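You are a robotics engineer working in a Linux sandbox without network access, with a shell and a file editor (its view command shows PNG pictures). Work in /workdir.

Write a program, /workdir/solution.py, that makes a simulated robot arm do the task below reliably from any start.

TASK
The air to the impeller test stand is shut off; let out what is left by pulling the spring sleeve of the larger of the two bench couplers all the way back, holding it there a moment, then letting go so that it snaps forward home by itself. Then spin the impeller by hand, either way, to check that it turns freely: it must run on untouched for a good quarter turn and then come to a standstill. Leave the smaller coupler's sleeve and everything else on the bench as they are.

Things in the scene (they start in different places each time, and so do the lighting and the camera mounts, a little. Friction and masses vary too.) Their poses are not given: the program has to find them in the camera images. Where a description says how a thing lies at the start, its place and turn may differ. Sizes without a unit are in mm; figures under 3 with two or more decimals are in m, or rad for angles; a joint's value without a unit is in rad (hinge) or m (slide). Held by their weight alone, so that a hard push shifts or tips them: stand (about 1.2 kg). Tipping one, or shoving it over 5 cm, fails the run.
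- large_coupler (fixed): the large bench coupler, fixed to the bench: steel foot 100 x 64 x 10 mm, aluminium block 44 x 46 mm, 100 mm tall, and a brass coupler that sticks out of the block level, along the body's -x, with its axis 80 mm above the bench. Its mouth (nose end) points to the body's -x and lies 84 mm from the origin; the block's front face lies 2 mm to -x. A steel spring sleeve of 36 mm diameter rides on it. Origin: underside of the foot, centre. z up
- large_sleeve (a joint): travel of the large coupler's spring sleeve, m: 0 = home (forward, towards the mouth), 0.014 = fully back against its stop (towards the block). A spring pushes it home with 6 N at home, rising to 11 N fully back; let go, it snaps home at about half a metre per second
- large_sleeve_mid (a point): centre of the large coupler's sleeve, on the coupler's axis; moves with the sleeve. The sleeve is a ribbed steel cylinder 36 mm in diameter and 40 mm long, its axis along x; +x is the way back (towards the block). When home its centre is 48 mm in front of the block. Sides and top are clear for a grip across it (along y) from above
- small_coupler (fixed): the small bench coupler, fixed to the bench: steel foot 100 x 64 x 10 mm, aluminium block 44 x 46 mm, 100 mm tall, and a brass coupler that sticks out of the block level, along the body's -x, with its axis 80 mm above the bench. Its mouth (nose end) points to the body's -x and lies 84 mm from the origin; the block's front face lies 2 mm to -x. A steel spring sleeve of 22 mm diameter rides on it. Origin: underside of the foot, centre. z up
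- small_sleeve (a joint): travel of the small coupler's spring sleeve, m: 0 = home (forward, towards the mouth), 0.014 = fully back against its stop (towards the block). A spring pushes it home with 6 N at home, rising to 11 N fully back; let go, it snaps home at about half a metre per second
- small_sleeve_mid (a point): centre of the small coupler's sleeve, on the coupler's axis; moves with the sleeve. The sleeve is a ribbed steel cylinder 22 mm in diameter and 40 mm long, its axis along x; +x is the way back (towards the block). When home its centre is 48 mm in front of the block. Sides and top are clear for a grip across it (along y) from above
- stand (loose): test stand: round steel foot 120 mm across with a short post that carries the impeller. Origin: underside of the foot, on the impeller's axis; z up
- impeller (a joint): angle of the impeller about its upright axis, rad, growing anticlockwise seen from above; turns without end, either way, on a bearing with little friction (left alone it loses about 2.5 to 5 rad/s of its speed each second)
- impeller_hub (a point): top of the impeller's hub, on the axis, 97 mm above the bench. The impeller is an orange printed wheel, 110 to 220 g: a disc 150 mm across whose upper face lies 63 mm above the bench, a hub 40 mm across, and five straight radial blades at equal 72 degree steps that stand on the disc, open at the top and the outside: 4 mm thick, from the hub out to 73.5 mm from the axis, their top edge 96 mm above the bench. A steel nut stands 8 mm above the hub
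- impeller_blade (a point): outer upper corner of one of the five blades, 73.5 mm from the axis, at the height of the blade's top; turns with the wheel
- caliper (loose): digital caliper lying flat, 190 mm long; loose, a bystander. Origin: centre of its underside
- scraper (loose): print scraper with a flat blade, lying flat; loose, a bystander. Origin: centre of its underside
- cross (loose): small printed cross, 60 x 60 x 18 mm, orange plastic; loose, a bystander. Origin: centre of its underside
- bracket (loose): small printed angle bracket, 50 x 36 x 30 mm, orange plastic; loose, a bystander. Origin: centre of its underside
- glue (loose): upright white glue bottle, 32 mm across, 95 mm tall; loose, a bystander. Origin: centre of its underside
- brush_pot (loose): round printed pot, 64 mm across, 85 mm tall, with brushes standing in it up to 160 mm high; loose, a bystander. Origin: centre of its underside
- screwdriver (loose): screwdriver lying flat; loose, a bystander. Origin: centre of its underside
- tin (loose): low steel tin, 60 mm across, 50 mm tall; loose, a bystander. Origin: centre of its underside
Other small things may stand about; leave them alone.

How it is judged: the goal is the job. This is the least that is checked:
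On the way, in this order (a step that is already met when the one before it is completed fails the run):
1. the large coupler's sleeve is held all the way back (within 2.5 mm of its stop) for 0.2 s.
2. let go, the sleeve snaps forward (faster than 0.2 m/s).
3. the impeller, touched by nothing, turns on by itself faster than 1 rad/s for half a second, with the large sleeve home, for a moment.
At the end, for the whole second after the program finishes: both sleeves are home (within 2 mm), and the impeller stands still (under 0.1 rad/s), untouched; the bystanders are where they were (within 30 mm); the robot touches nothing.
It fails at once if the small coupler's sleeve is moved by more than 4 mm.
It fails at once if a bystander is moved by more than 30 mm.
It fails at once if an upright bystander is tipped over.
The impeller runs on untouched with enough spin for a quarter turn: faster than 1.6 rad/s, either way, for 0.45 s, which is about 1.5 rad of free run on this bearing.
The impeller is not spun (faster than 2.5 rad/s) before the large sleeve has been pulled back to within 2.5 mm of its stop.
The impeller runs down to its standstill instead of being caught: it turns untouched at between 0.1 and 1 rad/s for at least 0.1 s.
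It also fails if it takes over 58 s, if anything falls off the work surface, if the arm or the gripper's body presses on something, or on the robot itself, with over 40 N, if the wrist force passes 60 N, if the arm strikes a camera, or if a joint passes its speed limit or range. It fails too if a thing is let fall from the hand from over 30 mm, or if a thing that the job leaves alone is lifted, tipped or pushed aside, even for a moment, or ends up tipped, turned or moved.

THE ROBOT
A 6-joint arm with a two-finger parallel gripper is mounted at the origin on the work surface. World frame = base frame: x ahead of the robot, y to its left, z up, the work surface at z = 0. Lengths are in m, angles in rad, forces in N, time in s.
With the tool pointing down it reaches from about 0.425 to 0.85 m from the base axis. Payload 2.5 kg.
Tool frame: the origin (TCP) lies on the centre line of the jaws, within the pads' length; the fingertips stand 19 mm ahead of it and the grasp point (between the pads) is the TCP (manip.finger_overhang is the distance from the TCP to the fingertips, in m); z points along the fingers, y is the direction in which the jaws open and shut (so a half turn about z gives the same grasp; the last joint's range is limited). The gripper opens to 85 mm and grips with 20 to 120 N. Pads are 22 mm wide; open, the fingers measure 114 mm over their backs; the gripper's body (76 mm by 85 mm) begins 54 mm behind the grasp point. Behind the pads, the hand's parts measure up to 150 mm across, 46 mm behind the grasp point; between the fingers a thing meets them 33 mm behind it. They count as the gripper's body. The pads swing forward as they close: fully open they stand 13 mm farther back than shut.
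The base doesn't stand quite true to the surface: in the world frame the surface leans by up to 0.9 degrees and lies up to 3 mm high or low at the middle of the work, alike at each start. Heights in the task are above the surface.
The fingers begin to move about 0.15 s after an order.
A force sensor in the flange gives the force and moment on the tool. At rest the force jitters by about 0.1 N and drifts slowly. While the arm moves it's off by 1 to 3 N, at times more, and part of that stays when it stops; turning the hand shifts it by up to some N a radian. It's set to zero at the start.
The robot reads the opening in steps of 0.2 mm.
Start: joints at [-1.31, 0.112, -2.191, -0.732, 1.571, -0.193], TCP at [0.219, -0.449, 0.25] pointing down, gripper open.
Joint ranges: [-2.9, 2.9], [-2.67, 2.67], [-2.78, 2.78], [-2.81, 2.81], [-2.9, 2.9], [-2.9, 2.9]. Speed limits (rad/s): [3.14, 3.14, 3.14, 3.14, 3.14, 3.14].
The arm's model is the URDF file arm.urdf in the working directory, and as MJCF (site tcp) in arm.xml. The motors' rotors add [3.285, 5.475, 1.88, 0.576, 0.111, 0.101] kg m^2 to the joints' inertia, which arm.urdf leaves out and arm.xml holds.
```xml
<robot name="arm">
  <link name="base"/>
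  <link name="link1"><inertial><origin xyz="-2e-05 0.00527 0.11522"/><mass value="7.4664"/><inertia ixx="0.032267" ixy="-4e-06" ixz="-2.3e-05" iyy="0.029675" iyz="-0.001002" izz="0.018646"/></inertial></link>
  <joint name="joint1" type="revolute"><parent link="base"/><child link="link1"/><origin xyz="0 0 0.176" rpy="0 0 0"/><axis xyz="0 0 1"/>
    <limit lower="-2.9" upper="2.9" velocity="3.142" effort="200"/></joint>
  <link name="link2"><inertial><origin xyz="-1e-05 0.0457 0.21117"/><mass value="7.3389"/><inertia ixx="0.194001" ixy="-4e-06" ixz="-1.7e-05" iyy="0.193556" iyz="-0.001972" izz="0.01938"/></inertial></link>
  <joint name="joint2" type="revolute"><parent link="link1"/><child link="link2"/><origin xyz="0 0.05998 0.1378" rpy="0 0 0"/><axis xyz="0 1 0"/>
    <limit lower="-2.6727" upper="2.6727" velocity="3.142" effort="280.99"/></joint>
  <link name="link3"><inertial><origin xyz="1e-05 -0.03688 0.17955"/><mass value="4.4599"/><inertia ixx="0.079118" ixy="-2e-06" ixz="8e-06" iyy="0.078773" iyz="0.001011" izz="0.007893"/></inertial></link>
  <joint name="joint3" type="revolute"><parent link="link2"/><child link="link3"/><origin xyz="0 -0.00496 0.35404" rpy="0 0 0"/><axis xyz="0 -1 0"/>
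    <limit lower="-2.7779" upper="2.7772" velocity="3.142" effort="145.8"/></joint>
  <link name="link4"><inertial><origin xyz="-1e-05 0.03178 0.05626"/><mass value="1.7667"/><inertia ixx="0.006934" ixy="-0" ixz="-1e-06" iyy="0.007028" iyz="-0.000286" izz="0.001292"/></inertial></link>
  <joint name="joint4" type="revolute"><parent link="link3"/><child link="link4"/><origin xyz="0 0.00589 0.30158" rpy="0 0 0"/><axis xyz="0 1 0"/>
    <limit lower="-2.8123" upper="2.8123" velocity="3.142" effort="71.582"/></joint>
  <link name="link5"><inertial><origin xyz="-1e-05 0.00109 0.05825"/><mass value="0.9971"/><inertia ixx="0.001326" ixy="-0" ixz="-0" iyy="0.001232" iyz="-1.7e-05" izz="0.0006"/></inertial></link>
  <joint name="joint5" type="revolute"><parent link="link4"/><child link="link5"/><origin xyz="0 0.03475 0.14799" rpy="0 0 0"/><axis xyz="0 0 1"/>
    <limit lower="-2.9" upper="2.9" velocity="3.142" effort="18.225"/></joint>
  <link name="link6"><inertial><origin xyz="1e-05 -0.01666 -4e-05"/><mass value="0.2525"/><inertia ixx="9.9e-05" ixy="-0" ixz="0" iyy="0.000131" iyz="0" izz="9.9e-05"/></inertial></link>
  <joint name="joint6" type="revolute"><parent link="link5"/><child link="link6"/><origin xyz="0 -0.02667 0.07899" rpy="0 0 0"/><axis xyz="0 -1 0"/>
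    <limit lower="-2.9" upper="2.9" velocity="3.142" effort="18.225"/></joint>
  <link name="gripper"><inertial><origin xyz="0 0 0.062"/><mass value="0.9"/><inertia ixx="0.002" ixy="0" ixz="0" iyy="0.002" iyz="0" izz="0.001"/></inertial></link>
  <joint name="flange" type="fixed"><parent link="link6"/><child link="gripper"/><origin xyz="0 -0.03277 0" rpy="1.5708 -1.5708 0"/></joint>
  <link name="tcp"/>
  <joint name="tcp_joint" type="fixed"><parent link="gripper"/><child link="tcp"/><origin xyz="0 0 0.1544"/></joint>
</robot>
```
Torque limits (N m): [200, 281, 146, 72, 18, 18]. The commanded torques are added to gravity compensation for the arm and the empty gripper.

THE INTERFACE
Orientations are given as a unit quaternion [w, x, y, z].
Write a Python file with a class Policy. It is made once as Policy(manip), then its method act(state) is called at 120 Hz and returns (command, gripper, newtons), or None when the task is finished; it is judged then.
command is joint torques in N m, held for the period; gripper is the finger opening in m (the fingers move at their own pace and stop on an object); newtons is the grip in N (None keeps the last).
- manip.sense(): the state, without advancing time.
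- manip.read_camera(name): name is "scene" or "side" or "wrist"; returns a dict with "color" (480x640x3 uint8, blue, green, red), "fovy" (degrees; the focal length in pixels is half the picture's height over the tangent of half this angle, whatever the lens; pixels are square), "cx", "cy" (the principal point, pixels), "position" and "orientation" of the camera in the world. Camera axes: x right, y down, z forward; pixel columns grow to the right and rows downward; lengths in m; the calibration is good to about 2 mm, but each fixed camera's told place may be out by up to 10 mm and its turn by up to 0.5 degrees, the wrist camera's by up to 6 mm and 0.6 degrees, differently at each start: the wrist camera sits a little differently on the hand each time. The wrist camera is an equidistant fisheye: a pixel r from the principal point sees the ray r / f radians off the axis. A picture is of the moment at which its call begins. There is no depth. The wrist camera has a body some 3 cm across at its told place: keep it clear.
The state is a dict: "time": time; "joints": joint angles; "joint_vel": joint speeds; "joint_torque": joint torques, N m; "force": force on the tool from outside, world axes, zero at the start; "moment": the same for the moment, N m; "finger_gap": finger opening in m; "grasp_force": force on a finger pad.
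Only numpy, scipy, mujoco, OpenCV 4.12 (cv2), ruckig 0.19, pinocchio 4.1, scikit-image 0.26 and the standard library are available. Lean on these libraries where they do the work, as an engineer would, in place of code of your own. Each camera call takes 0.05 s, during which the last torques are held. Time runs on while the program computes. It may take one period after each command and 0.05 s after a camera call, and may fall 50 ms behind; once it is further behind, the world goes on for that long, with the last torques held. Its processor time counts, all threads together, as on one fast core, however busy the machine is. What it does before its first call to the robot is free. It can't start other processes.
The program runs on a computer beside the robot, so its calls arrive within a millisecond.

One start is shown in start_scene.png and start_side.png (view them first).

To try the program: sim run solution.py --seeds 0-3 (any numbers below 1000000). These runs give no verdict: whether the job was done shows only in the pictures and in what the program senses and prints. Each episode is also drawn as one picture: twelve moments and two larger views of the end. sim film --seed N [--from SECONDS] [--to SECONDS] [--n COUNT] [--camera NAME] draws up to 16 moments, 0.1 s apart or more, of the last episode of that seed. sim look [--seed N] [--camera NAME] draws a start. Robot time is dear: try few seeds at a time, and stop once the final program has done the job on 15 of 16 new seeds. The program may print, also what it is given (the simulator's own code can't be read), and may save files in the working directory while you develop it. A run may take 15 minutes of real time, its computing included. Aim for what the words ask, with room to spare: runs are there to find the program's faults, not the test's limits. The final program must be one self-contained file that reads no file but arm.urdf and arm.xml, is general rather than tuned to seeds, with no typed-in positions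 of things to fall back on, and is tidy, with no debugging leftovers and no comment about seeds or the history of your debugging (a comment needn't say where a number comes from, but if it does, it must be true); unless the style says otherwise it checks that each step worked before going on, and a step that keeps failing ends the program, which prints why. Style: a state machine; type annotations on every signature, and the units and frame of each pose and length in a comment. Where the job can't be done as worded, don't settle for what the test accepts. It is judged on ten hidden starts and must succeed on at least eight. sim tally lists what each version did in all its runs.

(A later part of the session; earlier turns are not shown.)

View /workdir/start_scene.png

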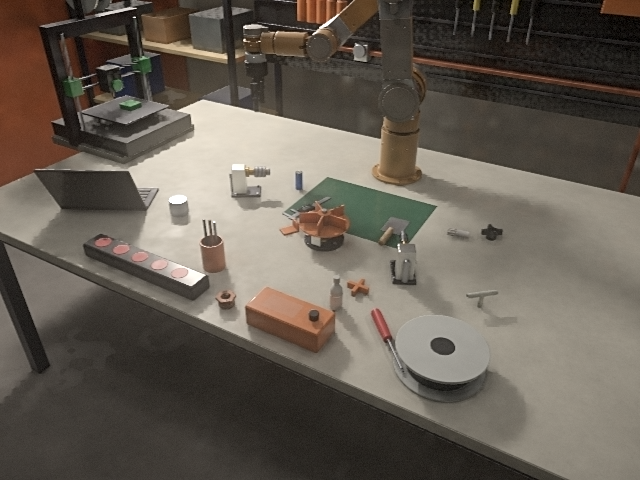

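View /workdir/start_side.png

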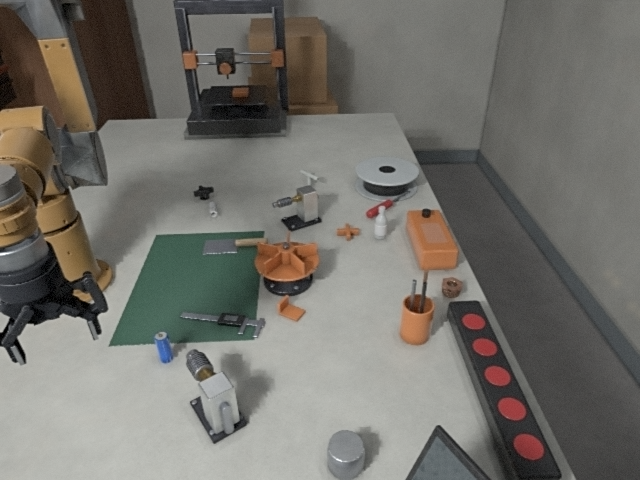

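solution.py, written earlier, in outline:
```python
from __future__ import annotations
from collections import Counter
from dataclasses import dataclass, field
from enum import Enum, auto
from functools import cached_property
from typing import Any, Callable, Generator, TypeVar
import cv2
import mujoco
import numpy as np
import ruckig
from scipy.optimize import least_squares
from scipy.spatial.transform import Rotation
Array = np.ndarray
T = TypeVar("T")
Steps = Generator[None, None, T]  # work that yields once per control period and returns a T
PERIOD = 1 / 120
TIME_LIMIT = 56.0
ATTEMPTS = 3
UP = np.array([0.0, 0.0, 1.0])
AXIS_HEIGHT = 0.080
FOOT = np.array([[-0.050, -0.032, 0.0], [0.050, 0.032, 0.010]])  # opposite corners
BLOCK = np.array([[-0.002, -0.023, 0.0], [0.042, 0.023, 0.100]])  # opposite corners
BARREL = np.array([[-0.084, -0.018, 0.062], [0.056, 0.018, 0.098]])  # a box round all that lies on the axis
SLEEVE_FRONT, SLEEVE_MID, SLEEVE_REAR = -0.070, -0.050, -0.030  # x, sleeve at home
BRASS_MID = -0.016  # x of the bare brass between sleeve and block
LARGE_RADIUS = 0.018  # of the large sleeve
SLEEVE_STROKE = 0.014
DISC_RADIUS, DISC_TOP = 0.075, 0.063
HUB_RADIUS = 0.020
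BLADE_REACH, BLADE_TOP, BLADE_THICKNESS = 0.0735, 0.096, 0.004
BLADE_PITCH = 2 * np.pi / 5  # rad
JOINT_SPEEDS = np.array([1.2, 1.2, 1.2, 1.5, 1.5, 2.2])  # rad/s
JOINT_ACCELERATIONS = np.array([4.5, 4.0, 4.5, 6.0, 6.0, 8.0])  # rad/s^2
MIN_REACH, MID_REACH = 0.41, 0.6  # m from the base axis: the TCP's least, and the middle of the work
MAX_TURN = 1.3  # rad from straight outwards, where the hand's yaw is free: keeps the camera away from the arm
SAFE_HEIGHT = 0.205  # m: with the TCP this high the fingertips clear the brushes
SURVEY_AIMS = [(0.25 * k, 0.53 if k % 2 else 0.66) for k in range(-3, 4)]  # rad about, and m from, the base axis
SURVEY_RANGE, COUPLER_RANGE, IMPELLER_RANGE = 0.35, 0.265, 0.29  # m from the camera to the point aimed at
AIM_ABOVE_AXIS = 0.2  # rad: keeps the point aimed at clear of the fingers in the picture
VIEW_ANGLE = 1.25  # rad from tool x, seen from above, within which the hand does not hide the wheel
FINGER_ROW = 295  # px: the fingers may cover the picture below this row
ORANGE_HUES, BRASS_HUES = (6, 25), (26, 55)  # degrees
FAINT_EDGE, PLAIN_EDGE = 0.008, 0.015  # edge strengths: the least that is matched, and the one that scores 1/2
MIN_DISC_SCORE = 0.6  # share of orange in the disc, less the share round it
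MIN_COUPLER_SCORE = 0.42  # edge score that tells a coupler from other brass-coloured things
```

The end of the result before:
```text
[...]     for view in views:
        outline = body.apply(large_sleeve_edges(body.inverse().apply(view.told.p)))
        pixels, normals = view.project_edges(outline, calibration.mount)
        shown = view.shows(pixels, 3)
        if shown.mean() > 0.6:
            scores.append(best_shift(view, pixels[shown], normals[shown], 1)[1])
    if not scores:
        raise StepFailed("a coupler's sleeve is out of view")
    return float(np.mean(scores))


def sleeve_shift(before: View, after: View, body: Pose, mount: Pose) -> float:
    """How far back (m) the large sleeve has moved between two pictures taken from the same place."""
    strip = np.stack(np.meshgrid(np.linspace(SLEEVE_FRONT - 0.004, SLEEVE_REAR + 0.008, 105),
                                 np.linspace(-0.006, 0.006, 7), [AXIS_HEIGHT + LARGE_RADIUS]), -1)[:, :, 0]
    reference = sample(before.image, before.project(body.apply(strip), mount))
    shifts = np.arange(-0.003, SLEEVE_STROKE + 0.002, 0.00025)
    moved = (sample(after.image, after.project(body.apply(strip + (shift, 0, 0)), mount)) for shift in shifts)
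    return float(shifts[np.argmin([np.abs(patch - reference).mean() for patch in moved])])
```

```bash
cd /workdir; python3 - <<'EOF'
import sys,pickle,glob; sys.path[:0]=['/workdir']
import solution
from solution import *
f2=cv2.filter2D
def spy(*a):
    s=f2(*a); t=s.copy(); i=np.unravel_index(s.argmax(),s.shape); t[max(0,i[0]-25):i[0]+25,max(0,i[1]-25):i[1]+25]=0; print(f'disc {s.max():.2f} next {t.max():.2f}',end=' '); return s
cv2.filter2D=spy
for f in sorted(glob.glob('dev/data/r*.pkl')):
    shots,log,ex=pickle.load(open(f,'rb')); print(f,end=' ')
    find_impeller([View(s,0) for s in shots if s['state']=='SURVEY'])
    cal=Calibration(ex['cal']); b=cal.body(ex['large']); v0=View([s for s in shots if s['state']=='INSPECT_COUPLER'][-1],0); s1=[s for s in shots if s['state']=='RELEASE_SLEEVE'][-1]
    o=[]
    for d in (0,.002,.0044,.009,.014):
        v1=View(s1,0); v1.told=v1.told.shifted(b.R[:,0]*d); o.append(round(1e3*sleeve_shift(v0,v1,b,cal.mount),1))
    print(o)
EOF
sim run solution.py --seeds 100-107
```

```text
dev/data/r1.pkl disc 0.94 next 0.52 [0.0, 2.0, 4.5, 9.0, 14.0]
dev/data/r10.pkl disc 0.91 next 0.50 [0.0, 2.0, 4.5, 9.0, 14.0]
dev/data/r11.pkl disc 0.83 next 0.48 [0.0, 2.0, 4.5, 9.0, 14.0]
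dev/data/r12.pkl disc 0.95 next 0.51 [0.0, 2.0, 4.5, 9.0, 14.0]
dev/data/r13.pkl disc 0.93 next 0.44 [0.0, 2.0, 4.5, 9.0, 14.0]
dev/data/r14.pkl disc 0.90 next 0.49 [0.0, 2.0, 4.5, 9.0, 14.0]
dev/data/r15.pkl disc 0.92 next 0.51 [0.0, 2.0, 4.5, 9.0, 14.0]
dev/data/r16.pkl disc 0.96 next 0.50 [0.0, 2.0, 4.5, 9.0, 14.0]
dev/data/r2.pkl disc 0.91 next 0.50 [0.0, 2.0, 4.5, 9.0, 14.0]
dev/data/r4.pkl disc 0.90 next 0.50 [0.0, 2.0, 4.5, 9.0, 14.0]
dev/data/r5.pkl disc 0.94 next 0.52 [0.0, 2.0, 4.5, 9.0, 14.0]
dev/data/r6.pkl disc 0.92 next 0.53 [0.0, 2.0, 4.5, 9.0, 14.0]
dev/data/r7.pkl disc 0.94 next 0.50 [0.0, 2.0, 4.5, 9.0, 14.0]
dev/data/r8.pkl disc 0.95 next 0.49 [0.0, 2.0, 4.5, 9.0, 14.0]
dev/data/r9.pkl disc 0.86 next 0.48 [0.0, 2.0, 4.5, 9.0, 14.0]
seed 100: ran (30.07 s, 0.16 s of it while the program computed)
  peaks (forces smoothed over 0.04 s; joint_speed as a share of its limit): {'wrist_N': 21.17, 'joint_speed': 0.71}
  printed:
     18.1 s  sleeve held at its stop: 14.1 mm back, 20.6 N
     20.8 s  sleeve seen home, within 0.0 mm
     28.7 s  impeller seen coasting at 4.2 rad/s; it ran free for over 3.6 rad and stands still
     28.7 s  done
seed 101: ran (29.91 s, 0.28 s of it while the program computed)
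  peaks (forces smoothed over 0.04 s; joint_speed as a share of its limit): {'wrist_N': 21.02, 'joint_speed': 0.71}
  printed:
     18.1 s  sleeve held at its stop: 14.1 mm back, 21.0 N
     20.8 s  sleeve seen home, within 0.0 mm
     28.6 s  impeller seen coasting at 5.0 rad/s; it ran free for over 5.0 rad and stands still
     28.6 s  done
seed 102: ran (30.45 s, 0.05 s of it while the program computed)
  peaks (forces smoothed over 0.04 s; joint_speed as a share of its limit): {'wrist_N': 23.51, 'joint_speed': 0.71}
  printed:
     17.6 s  sleeve held at its stop: 14.2 mm back, 22.5 N
     20.2 s  sleeve seen home, within 0.0 mm
     29.1 s  impeller seen coasting at 5.4 rad/s; it ran free for over 6.3 rad and stands still
     29.1 s  done
seed 103: ran (30.52 s, 0.11 s of it while the program computed)
  peaks (forces smoothed over 0.04 s; joint_speed as a share of its limit): {'wrist_N': 23.1, 'joint_speed': 0.71}
  printed:
     17.8 s  sleeve held at its stop: 14.2 mm back, 23.4 N
     20.5 s  sleeve seen home, within 0.0 mm
     29.2 s  impeller seen coasting at 5.7 rad/s; it ran free for over 7.2 rad and stands still
     29.2 s  done
seed 104: ran (31.37 s)
  peaks (forces smoothed over 0.04 s; joint_speed as a share of its limit): {'wrist_N': 22.47, 'joint_speed': 0.71}
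  printed:
     18.1 s  sleeve held at its stop: 14.1 mm back, 22.8 N
     20.9 s  sleeve seen home, within 0.0 mm
     30.0 s  impeller seen coasting at 5.5 rad/s; it ran free for over 6.7 rad and stands still
     30.0 s  done
seed 105: ran (29.64 s, 0.05 s of it while the program computed)
  peaks (forces smoothed over 0.04 s; joint_speed as a share of its limit): {'wrist_N': 22.06, 'joint_speed': 0.71}
  printed:
     17.7 s  sleeve held at its stop: 14.1 mm back, 21.9 N
     20.4 s  sleeve seen home, within 0.0 mm
     28.3 s  impeller seen coasting at 4.5 rad/s; it ran free for over 4.2 rad and stands still
     28.3 s  done
seed 106: ran (30.42 s)
  peaks (forces smoothed over 0.04 s; joint_speed as a share of its limit): {'wrist_N': 19.91, 'joint_speed': 0.71}
  printed:
     17.6 s  sleeve held at its stop: 14.1 mm back, 20.8 N
     20.3 s  sleeve seen home, within 0.0 mm
     29.1 s  impeller seen coasting at 6.0 rad/s; it ran free for over 7.7 rad and stands still
     29.1 s  done
seed 107: ran (29.83 s)
  peaks (forces smoothed over 0.04 s; joint_speed as a share of its limit): {'wrist_N': 21.75, 'joint_speed': 0.71}
  printed:
     17.8 s  sleeve held at its stop: 14.2 mm back, 21.3 N
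     20.6 s  sleeve seen home, within 0.0 mm
     28.5 s  impeller seen coasting at 4.7 rad/s; it ran free for over 4.5 rad and stands still
     28.5 s  done
seed 100 drawn, picture: /workdir/pics/film_36_100.png
seed 101 drawn, picture: /workdir/pics/film_36_101.png
seed 102 drawn, picture: /workdir/pics/film_36_102.png
seed 103 drawn, picture: /workdir/pics/film_36_103.png
seed 104 drawn, picture: /workdir/pics/film_36_104.png
seed 105 drawn, picture: /workdir/pics/film_36_105.png
seed 106 drawn, picture: /workdir/pics/film_36_106.png
seed 107 drawn, picture: /workdir/pics/film_36_107.png
8 run
```

```bash
cd /workdir; sim run solution.py --seeds 108-115; sim tally solution.py
python3 - <<'EOF'
import cv2,glob,numpy as np
rows=[]
for sd in range(100,116):
    im=cv2.imread(glob.glob(f'pics/film_*_{sd}.png')[0]); rows.append(np.hstack([im[:225,:300],im[450:675,900:1200]])[40:200])
g=np.vstack([np.hstack(rows[i:i+2]) for i in range(0,16,2)]); cv2.imwrite('/tmp/v.png',cv2.resize(g,None,fx=1.5,fy=1.5,interpolation=cv2.INTER_CUBIC))
e=[cv2.resize(cv2.imread(glob.glob(f'pics/film_*_{sd}.png')[0])[675:,600:],None,fx=.8,fy=.8) for sd in range(100,116)]
cv2.imwrite('/tmp/v1.png',np.vstack([np.hstack(e[i:i+4]) for i in range(0,16,4)]))
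EOF
```

View /tmp/v.png

View /tmp/v1.png

```text
seed 108: ran (29.67 s, 0.12 s of it while the program computed)
  peaks (forces smoothed over 0.04 s; joint_speed as a share of its limit): {'wrist_N': 21.01, 'joint_speed': 0.71}
  printed:
     17.7 s  sleeve held at its stop: 14.2 mm back, 21.0 N
     20.4 s  sleeve seen home, within 0.0 mm
     28.3 s  impeller seen coasting at 4.5 rad/s; it ran free for over 4.2 rad and stands still
     28.3 s  done
seed 109: ran (29.96 s, 0.11 s of it while the program computed)
  peaks (forces smoothed over 0.04 s; joint_speed as a share of its limit): {'wrist_N': 21.09, 'joint_speed': 0.71}
  printed:
     17.9 s  sleeve held at its stop: 14.2 mm back, 20.9 N
     20.5 s  sleeve seen home, within 0.0 mm
     28.6 s  impeller seen coasting at 5.6 rad/s; it ran free for over 6.1 rad and stands still
     28.6 s  done
seed 110: ran (30.28 s)
  peaks (forces smoothed over 0.04 s; joint_speed as a share of its limit): {'wrist_N': 21.32, 'joint_speed': 0.71}
  printed:
     17.7 s  sleeve held at its stop: 14.1 mm back, 20.4 N
     20.4 s  sleeve seen home, within 0.0 mm
     28.9 s  impeller seen coasting at 5.6 rad/s; it ran free for over 6.9 rad and stands still
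     28.9 s  done
seed 111: ran (30.01 s)
  peaks (forces smoothed over 0.04 s; joint_speed as a share of its limit): {'wrist_N': 20.76, 'joint_speed': 0.71}
  printed:
     18.0 s  sleeve held at its stop: 14.1 mm back, 21.1 N
     20.7 s  sleeve seen home, within 0.0 mm
     28.7 s  impeller seen coasting at 4.4 rad/s; it ran free for over 4.2 rad and stands still
     28.7 s  done
seed 112: ran (30.29 s)
  peaks (forces smoothed over 0.04 s; joint_speed as a share of its limit): {'wrist_N': 20.22, 'joint_speed': 0.71}
  printed:
     17.8 s  sleeve held at its stop: 14.1 mm back, 20.5 N
     20.5 s  sleeve seen home, within 0.0 mm
     28.9 s  impeller seen coasting at 4.7 rad/s; it ran free for over 5.0 rad and stands still
     28.9 s  done
seed 113: ran (30.69 s, 0.05 s of it while the program computed)
  peaks (forces smoothed over 0.04 s; joint_speed as a share of its limit): {'wrist_N': 21.31, 'joint_speed': 0.71}
  printed:
     17.7 s  sleeve held at its stop: 14.2 mm back, 21.2 N
     20.4 s  sleeve seen home, within 0.0 mm
     29.3 s  impeller seen coasting at 5.6 rad/s; it ran free for over 6.8 rad and stands still
     29.3 s  done
seed 114: ran (30.17 s, 0.05 s of it while the program computed)
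  peaks (forces smoothed over 0.04 s; joint_speed as a share of its limit): {'wrist_N': 21.68, 'joint_speed': 0.71}
  printed:
     17.8 s  sleeve held at its stop: 14.2 mm back, 21.4 N
     20.6 s  sleeve seen home, within 0.0 mm
     28.8 s  impeller seen coasting at 5.0 rad/s; it ran free for over 5.3 rad and stands still
     28.8 s  done
seed 115: ran (30.52 s)
  peaks (forces smoothed over 0.04 s; joint_speed as a share of its limit): {'wrist_N': 20.61, 'joint_speed': 0.71}
  printed:
     17.8 s  sleeve held at its stop: 14.1 mm back, 21.1 N
     20.5 s  sleeve seen home, within 0.0 mm
     29.2 s  impeller seen coasting at 4.6 rad/s; it ran free for over 4.6 rad and stands still
     29.2 s  done
seed 108 drawn, picture: /workdir/pics/film_44_108.png
seed 109 drawn, picture: /workdir/pics/film_44_109.png
seed 110 drawn, picture: /workdir/pics/film_44_110.png
seed 111 drawn, picture: /workdir/pics/film_44_111.png
seed 112 drawn, picture: /workdir/pics/film_44_112.png
seed 113 drawn, picture: /workdir/pics/film_44_113.png
seed 114 drawn, picture: /workdir/pics/film_44_114.png
seed 115 drawn, picture: /workdir/pics/film_44_115.png
8 run
version 1, dev/capture.py: 1 runs, on seeds 0; peak wrist force 0 N, highest fall 0 mm, largest shift of a thing to be left alone 0 mm
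version 2, dev/capture.py: 1 runs, on seeds 0; peak wrist force 1 N, highest fall 0 mm, largest shift of a thing to be left alone 0 mm
version 3, dev/capture.py: 8 runs, on seeds 1-8; peak wrist force 3 N, highest fall 0 mm, largest shift of a thing to be left alone 0 mm
version 4, dev/dbg.py: 1 runs, on seeds 1; peak wrist force 25 N, highest fall 0 mm, largest shift of a thing to be left alone 0 mm
version 5, dev/dbg.py: 4 runs, on seeds 2-5; peak wrist force 28 N, highest fall 0 mm, largest shift of a thing to be left alone 0 mm
version 6, dev/dbg.py: 8 runs, on seeds 5-12; peak wrist force 29 N, highest fall 0 mm, largest shift of a thing to be left alone 0 mm
version 7, dev/dbg.py: 4 runs, on seeds 11,13-15; peak wrist force 21 N, highest fall 0 mm, largest shift of a thing to be left alone 0 mm
version 8, dev/dbg.py: 1 runs, on seeds 16; peak wrist force 20 N, highest fall 0 mm, largest shift of a thing to be left alone 0 mm
version 9, solution.py as it stands: 16 runs, on seeds 100-115; peak wrist force 24 N, highest fall 0 mm, largest shift of a thing to be left alone 0 mm
```

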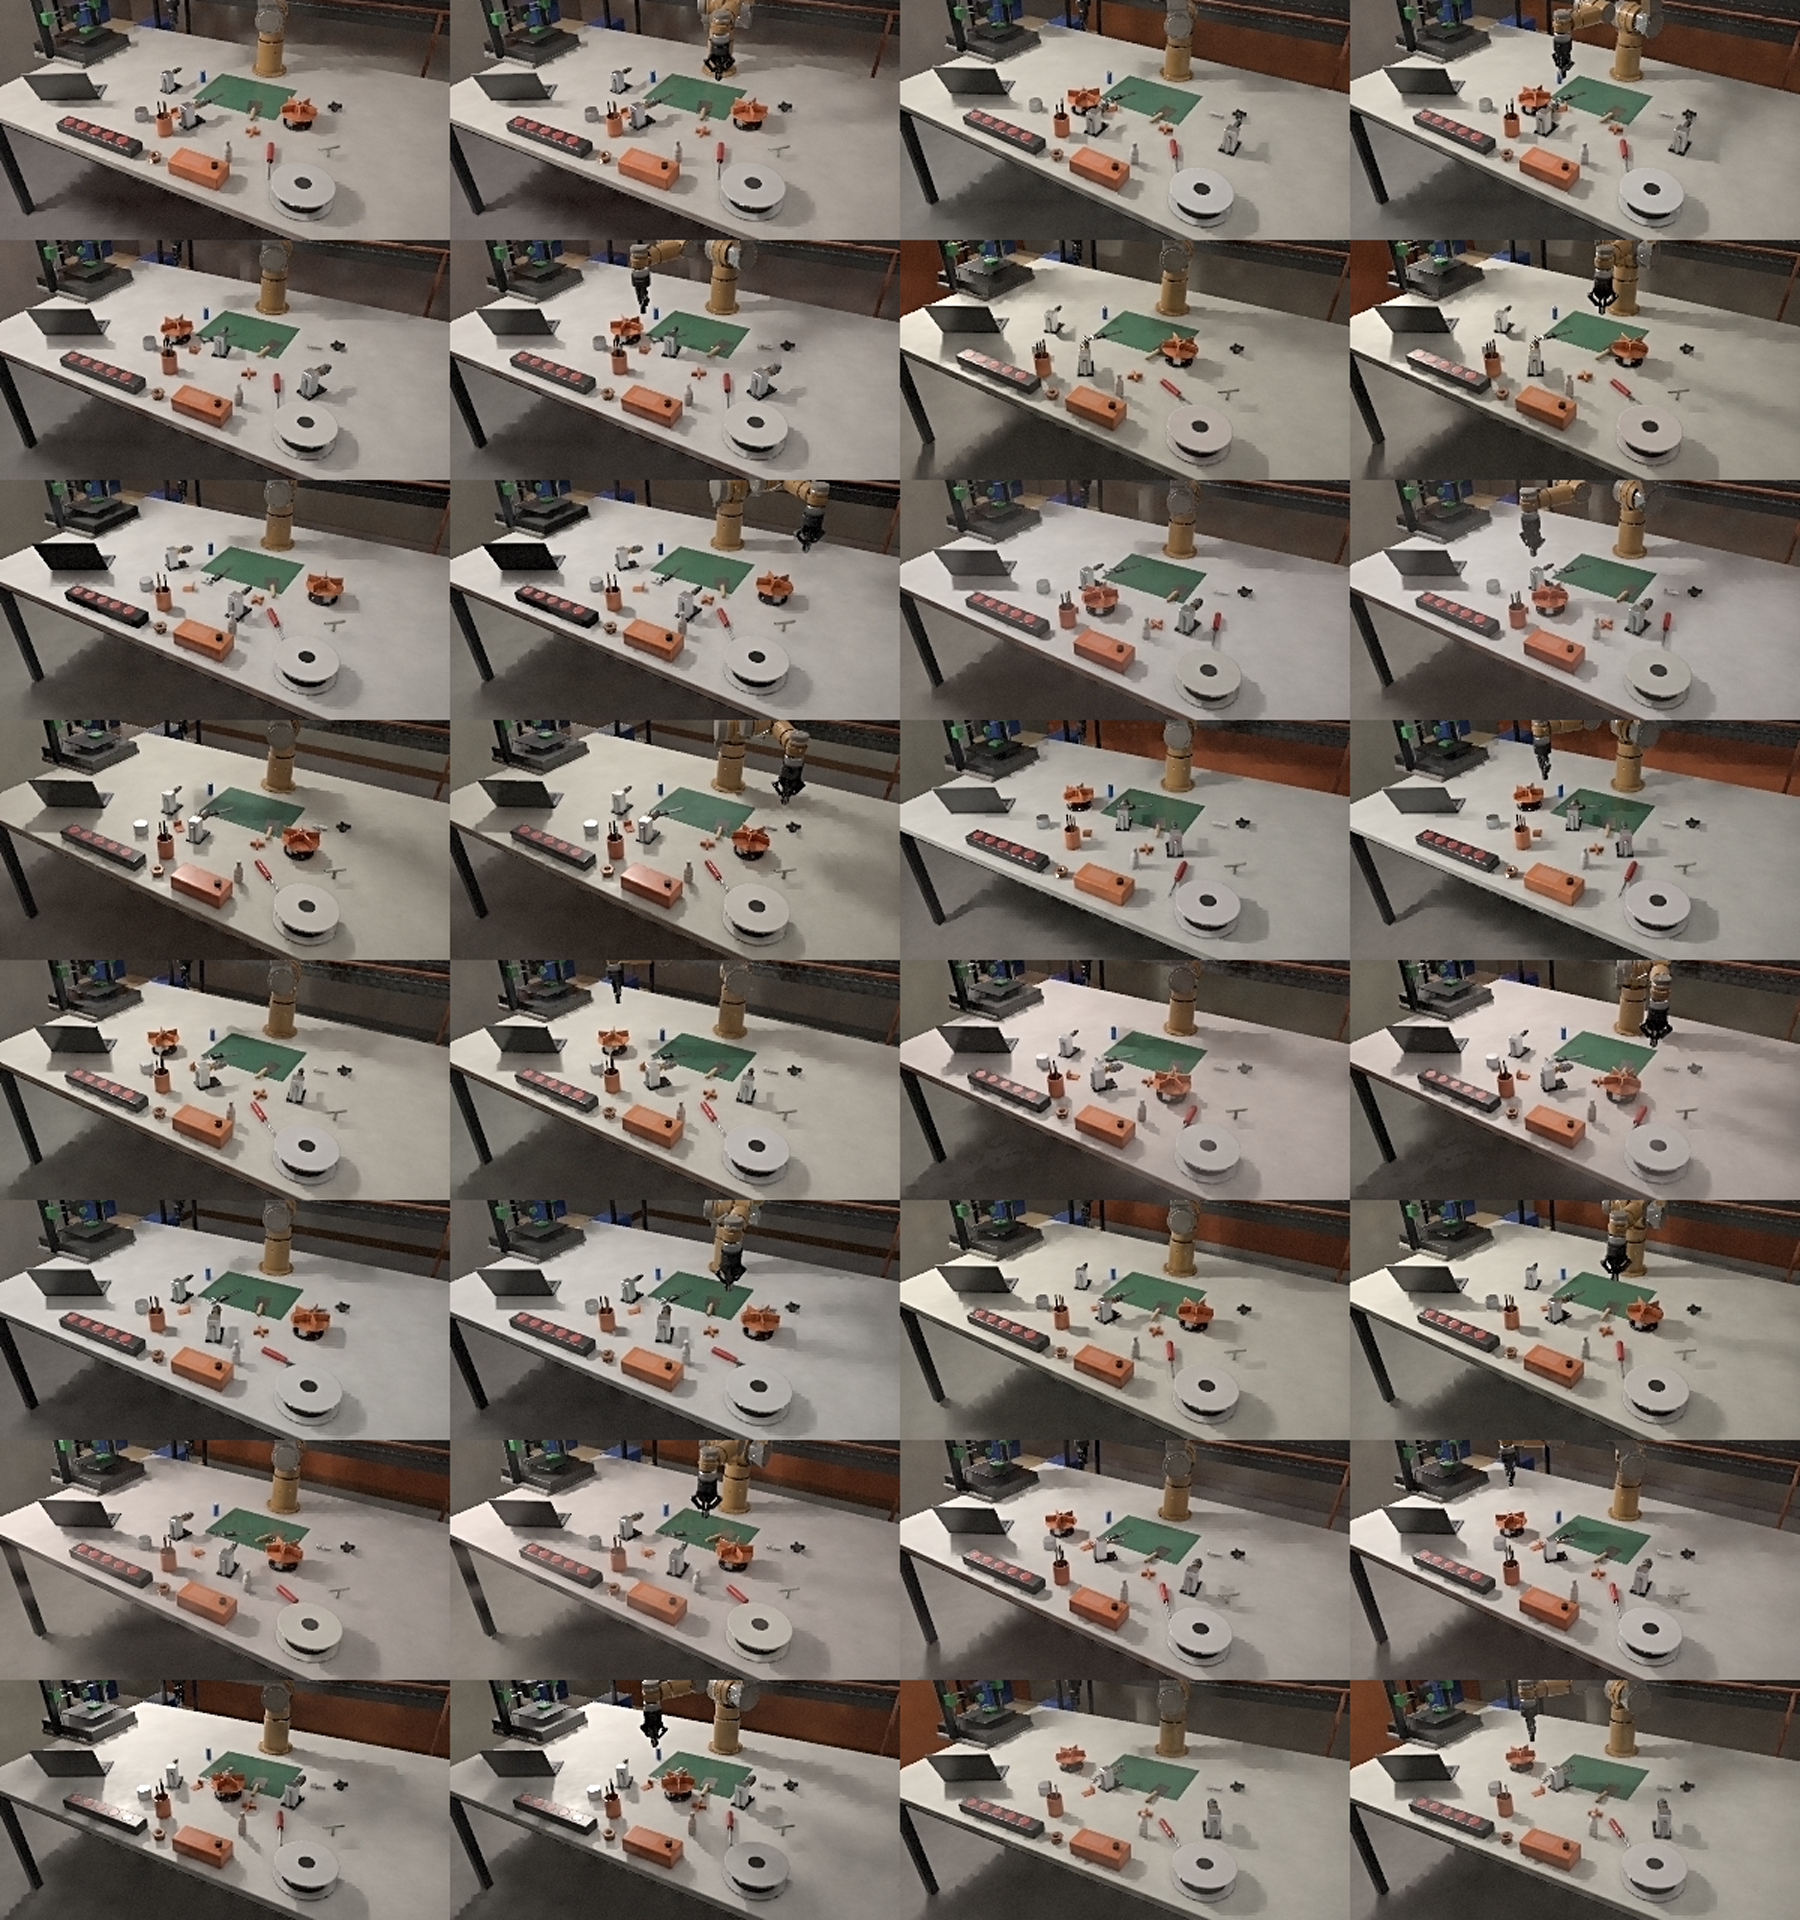

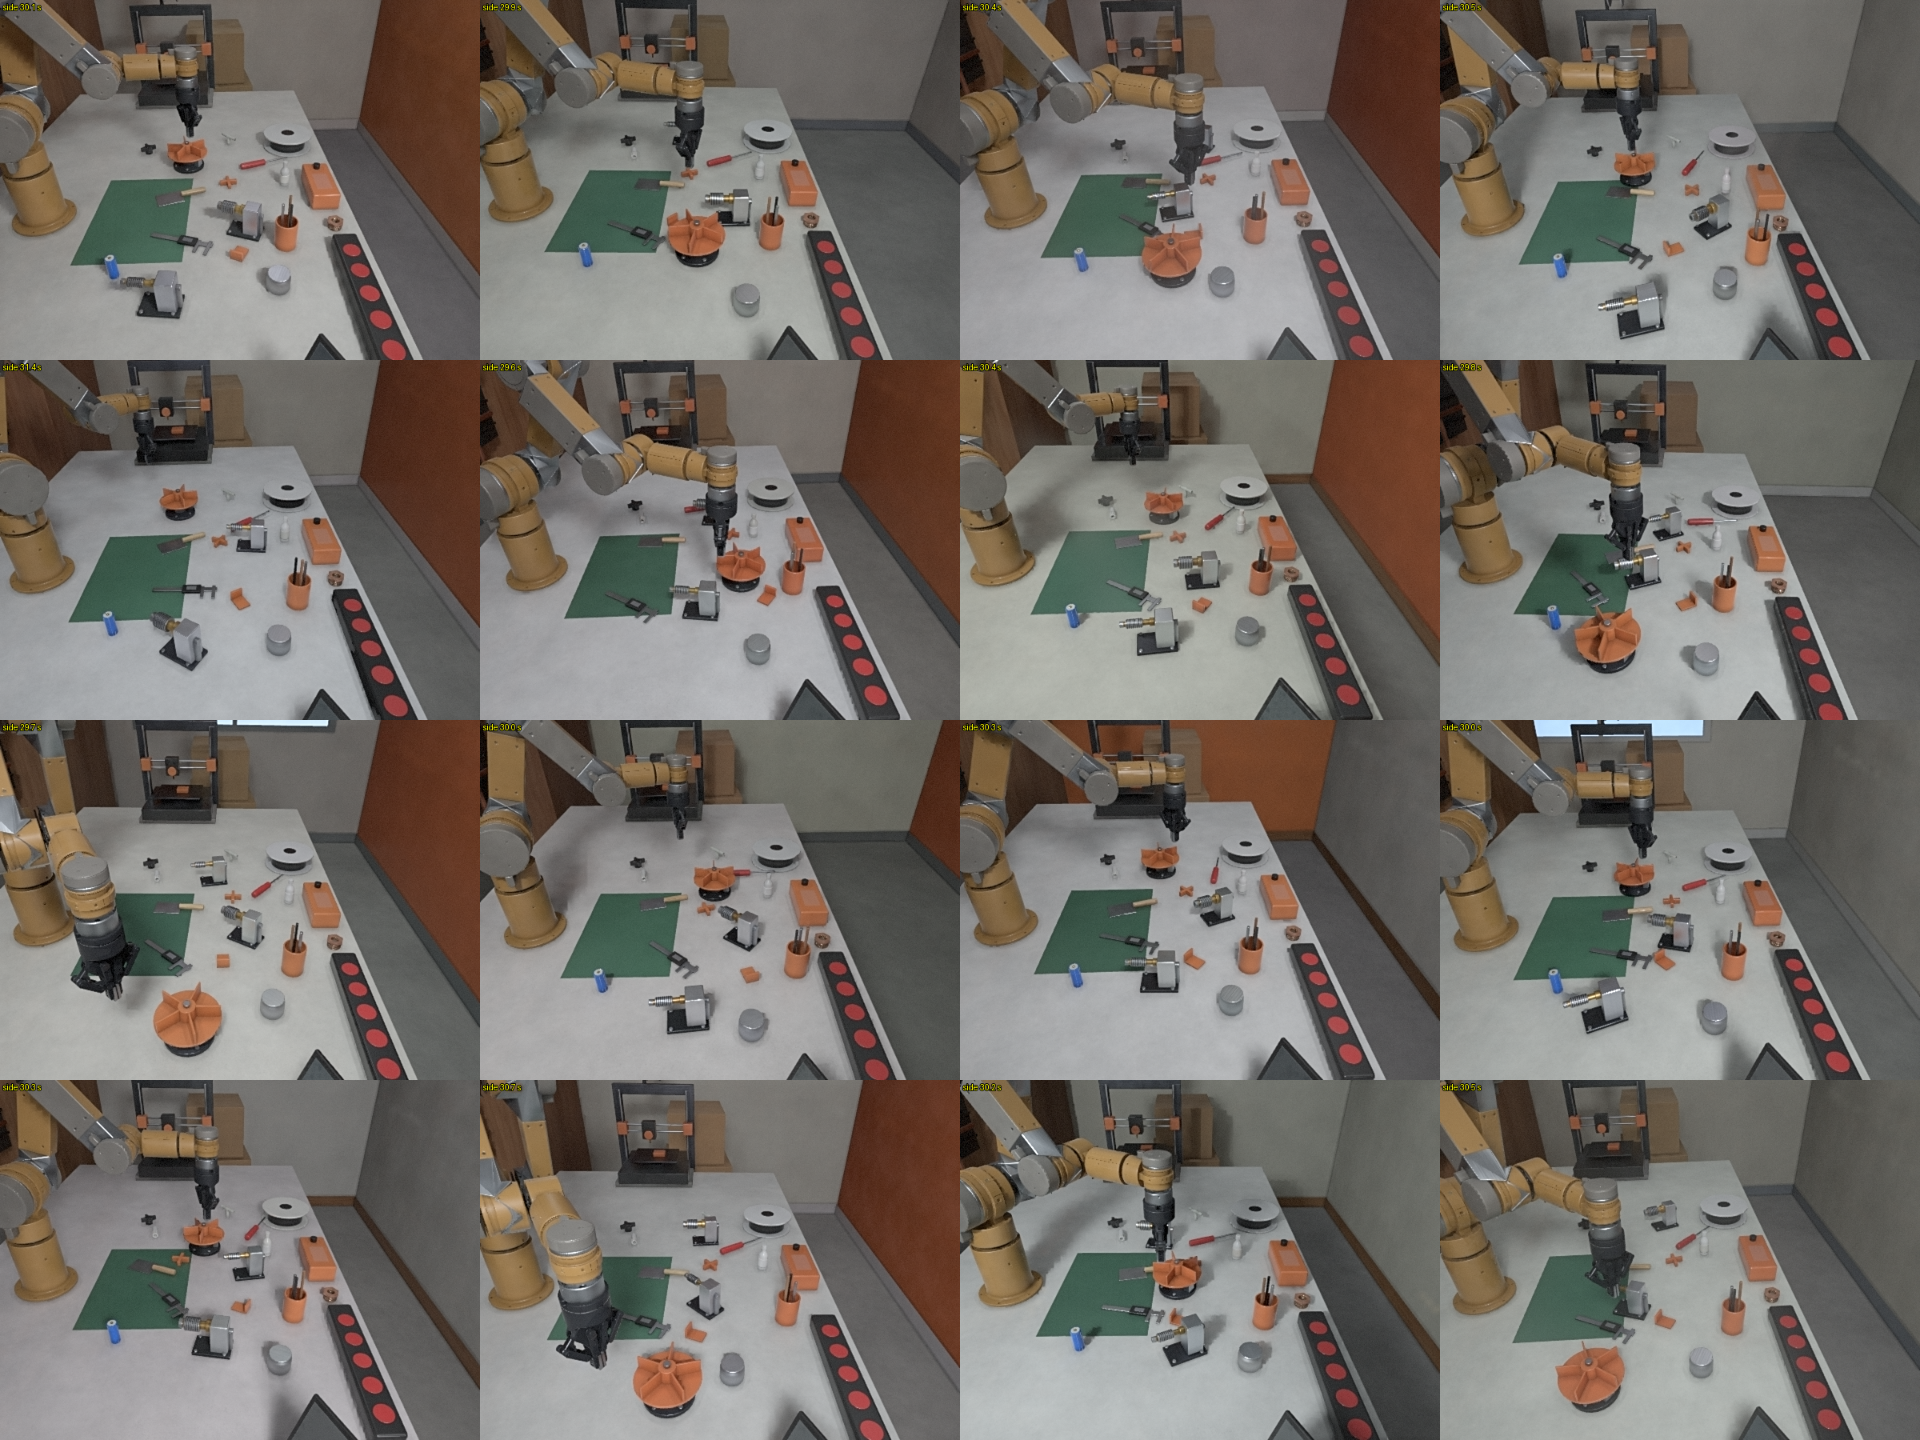

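```bash
cd /workdir; python3 - <<'EOF'
import sys,pickle; sys.path[:0]=['/workdir']
from solution import *
a=Arm()
for sd in (11,13,14,15,16):
    _,log,ex=pickle.load(open(f'dev/data/r{sd}.pkl','rb')); l=np.array(log); t=l[:,0]; N=dict(ex['notes']); b=Calibration(ex['cal']).body(ex['large']).inverse()
    r=l[(t>N['RELEASE_SLEEVE'])&(t<N['RELEASE_SLEEVE']+1.25)]; P=np.array([b.apply(a.tcp(x[1:7]).p) for x in r])*1e3
    i=np.argmax(r[:,17]<55); j=np.argmax(r[:,17]<3)
    print(sd,'moved before opening',(P[i-1]-P[0]).round(2),'lurch',np.ptp(P,axis=0).round(1),'pads free in',round(r[j,0]-r[i-1,0],3))
EOF
rm -rf dev/data dev/old dev/__pycache__ __pycache__; grep -n -i -E "seed|debug" solution.py; sim tally solution.py | tail -1
```

```text
11 moved before opening [-0.07  0.01 -0.06] lurch [2.2 0.5 2.2] pads free in 0.017
13 moved before opening [-0.07 -0.01 -0.06] lurch [2.5 0.7 2.2] pads free in 0.025
14 moved before opening [-0.06 -0.02 -0.07] lurch [2.3 0.5 2.4] pads free in 0.025
15 moved before opening [-0.04 -0.02 -0.06] lurch [2.2 0.8 2. ] pads free in 0.025
16 moved before opening [-0.1   0.05 -0.05] lurch [2.5 1.4 2.1] pads free in 0.025
version 9, solution.py as it stands: 16 runs, on seeds 100-115; peak wrist force 24 N, highest fall 0 mm, largest shift of a thing to be left alone 0 mm
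```

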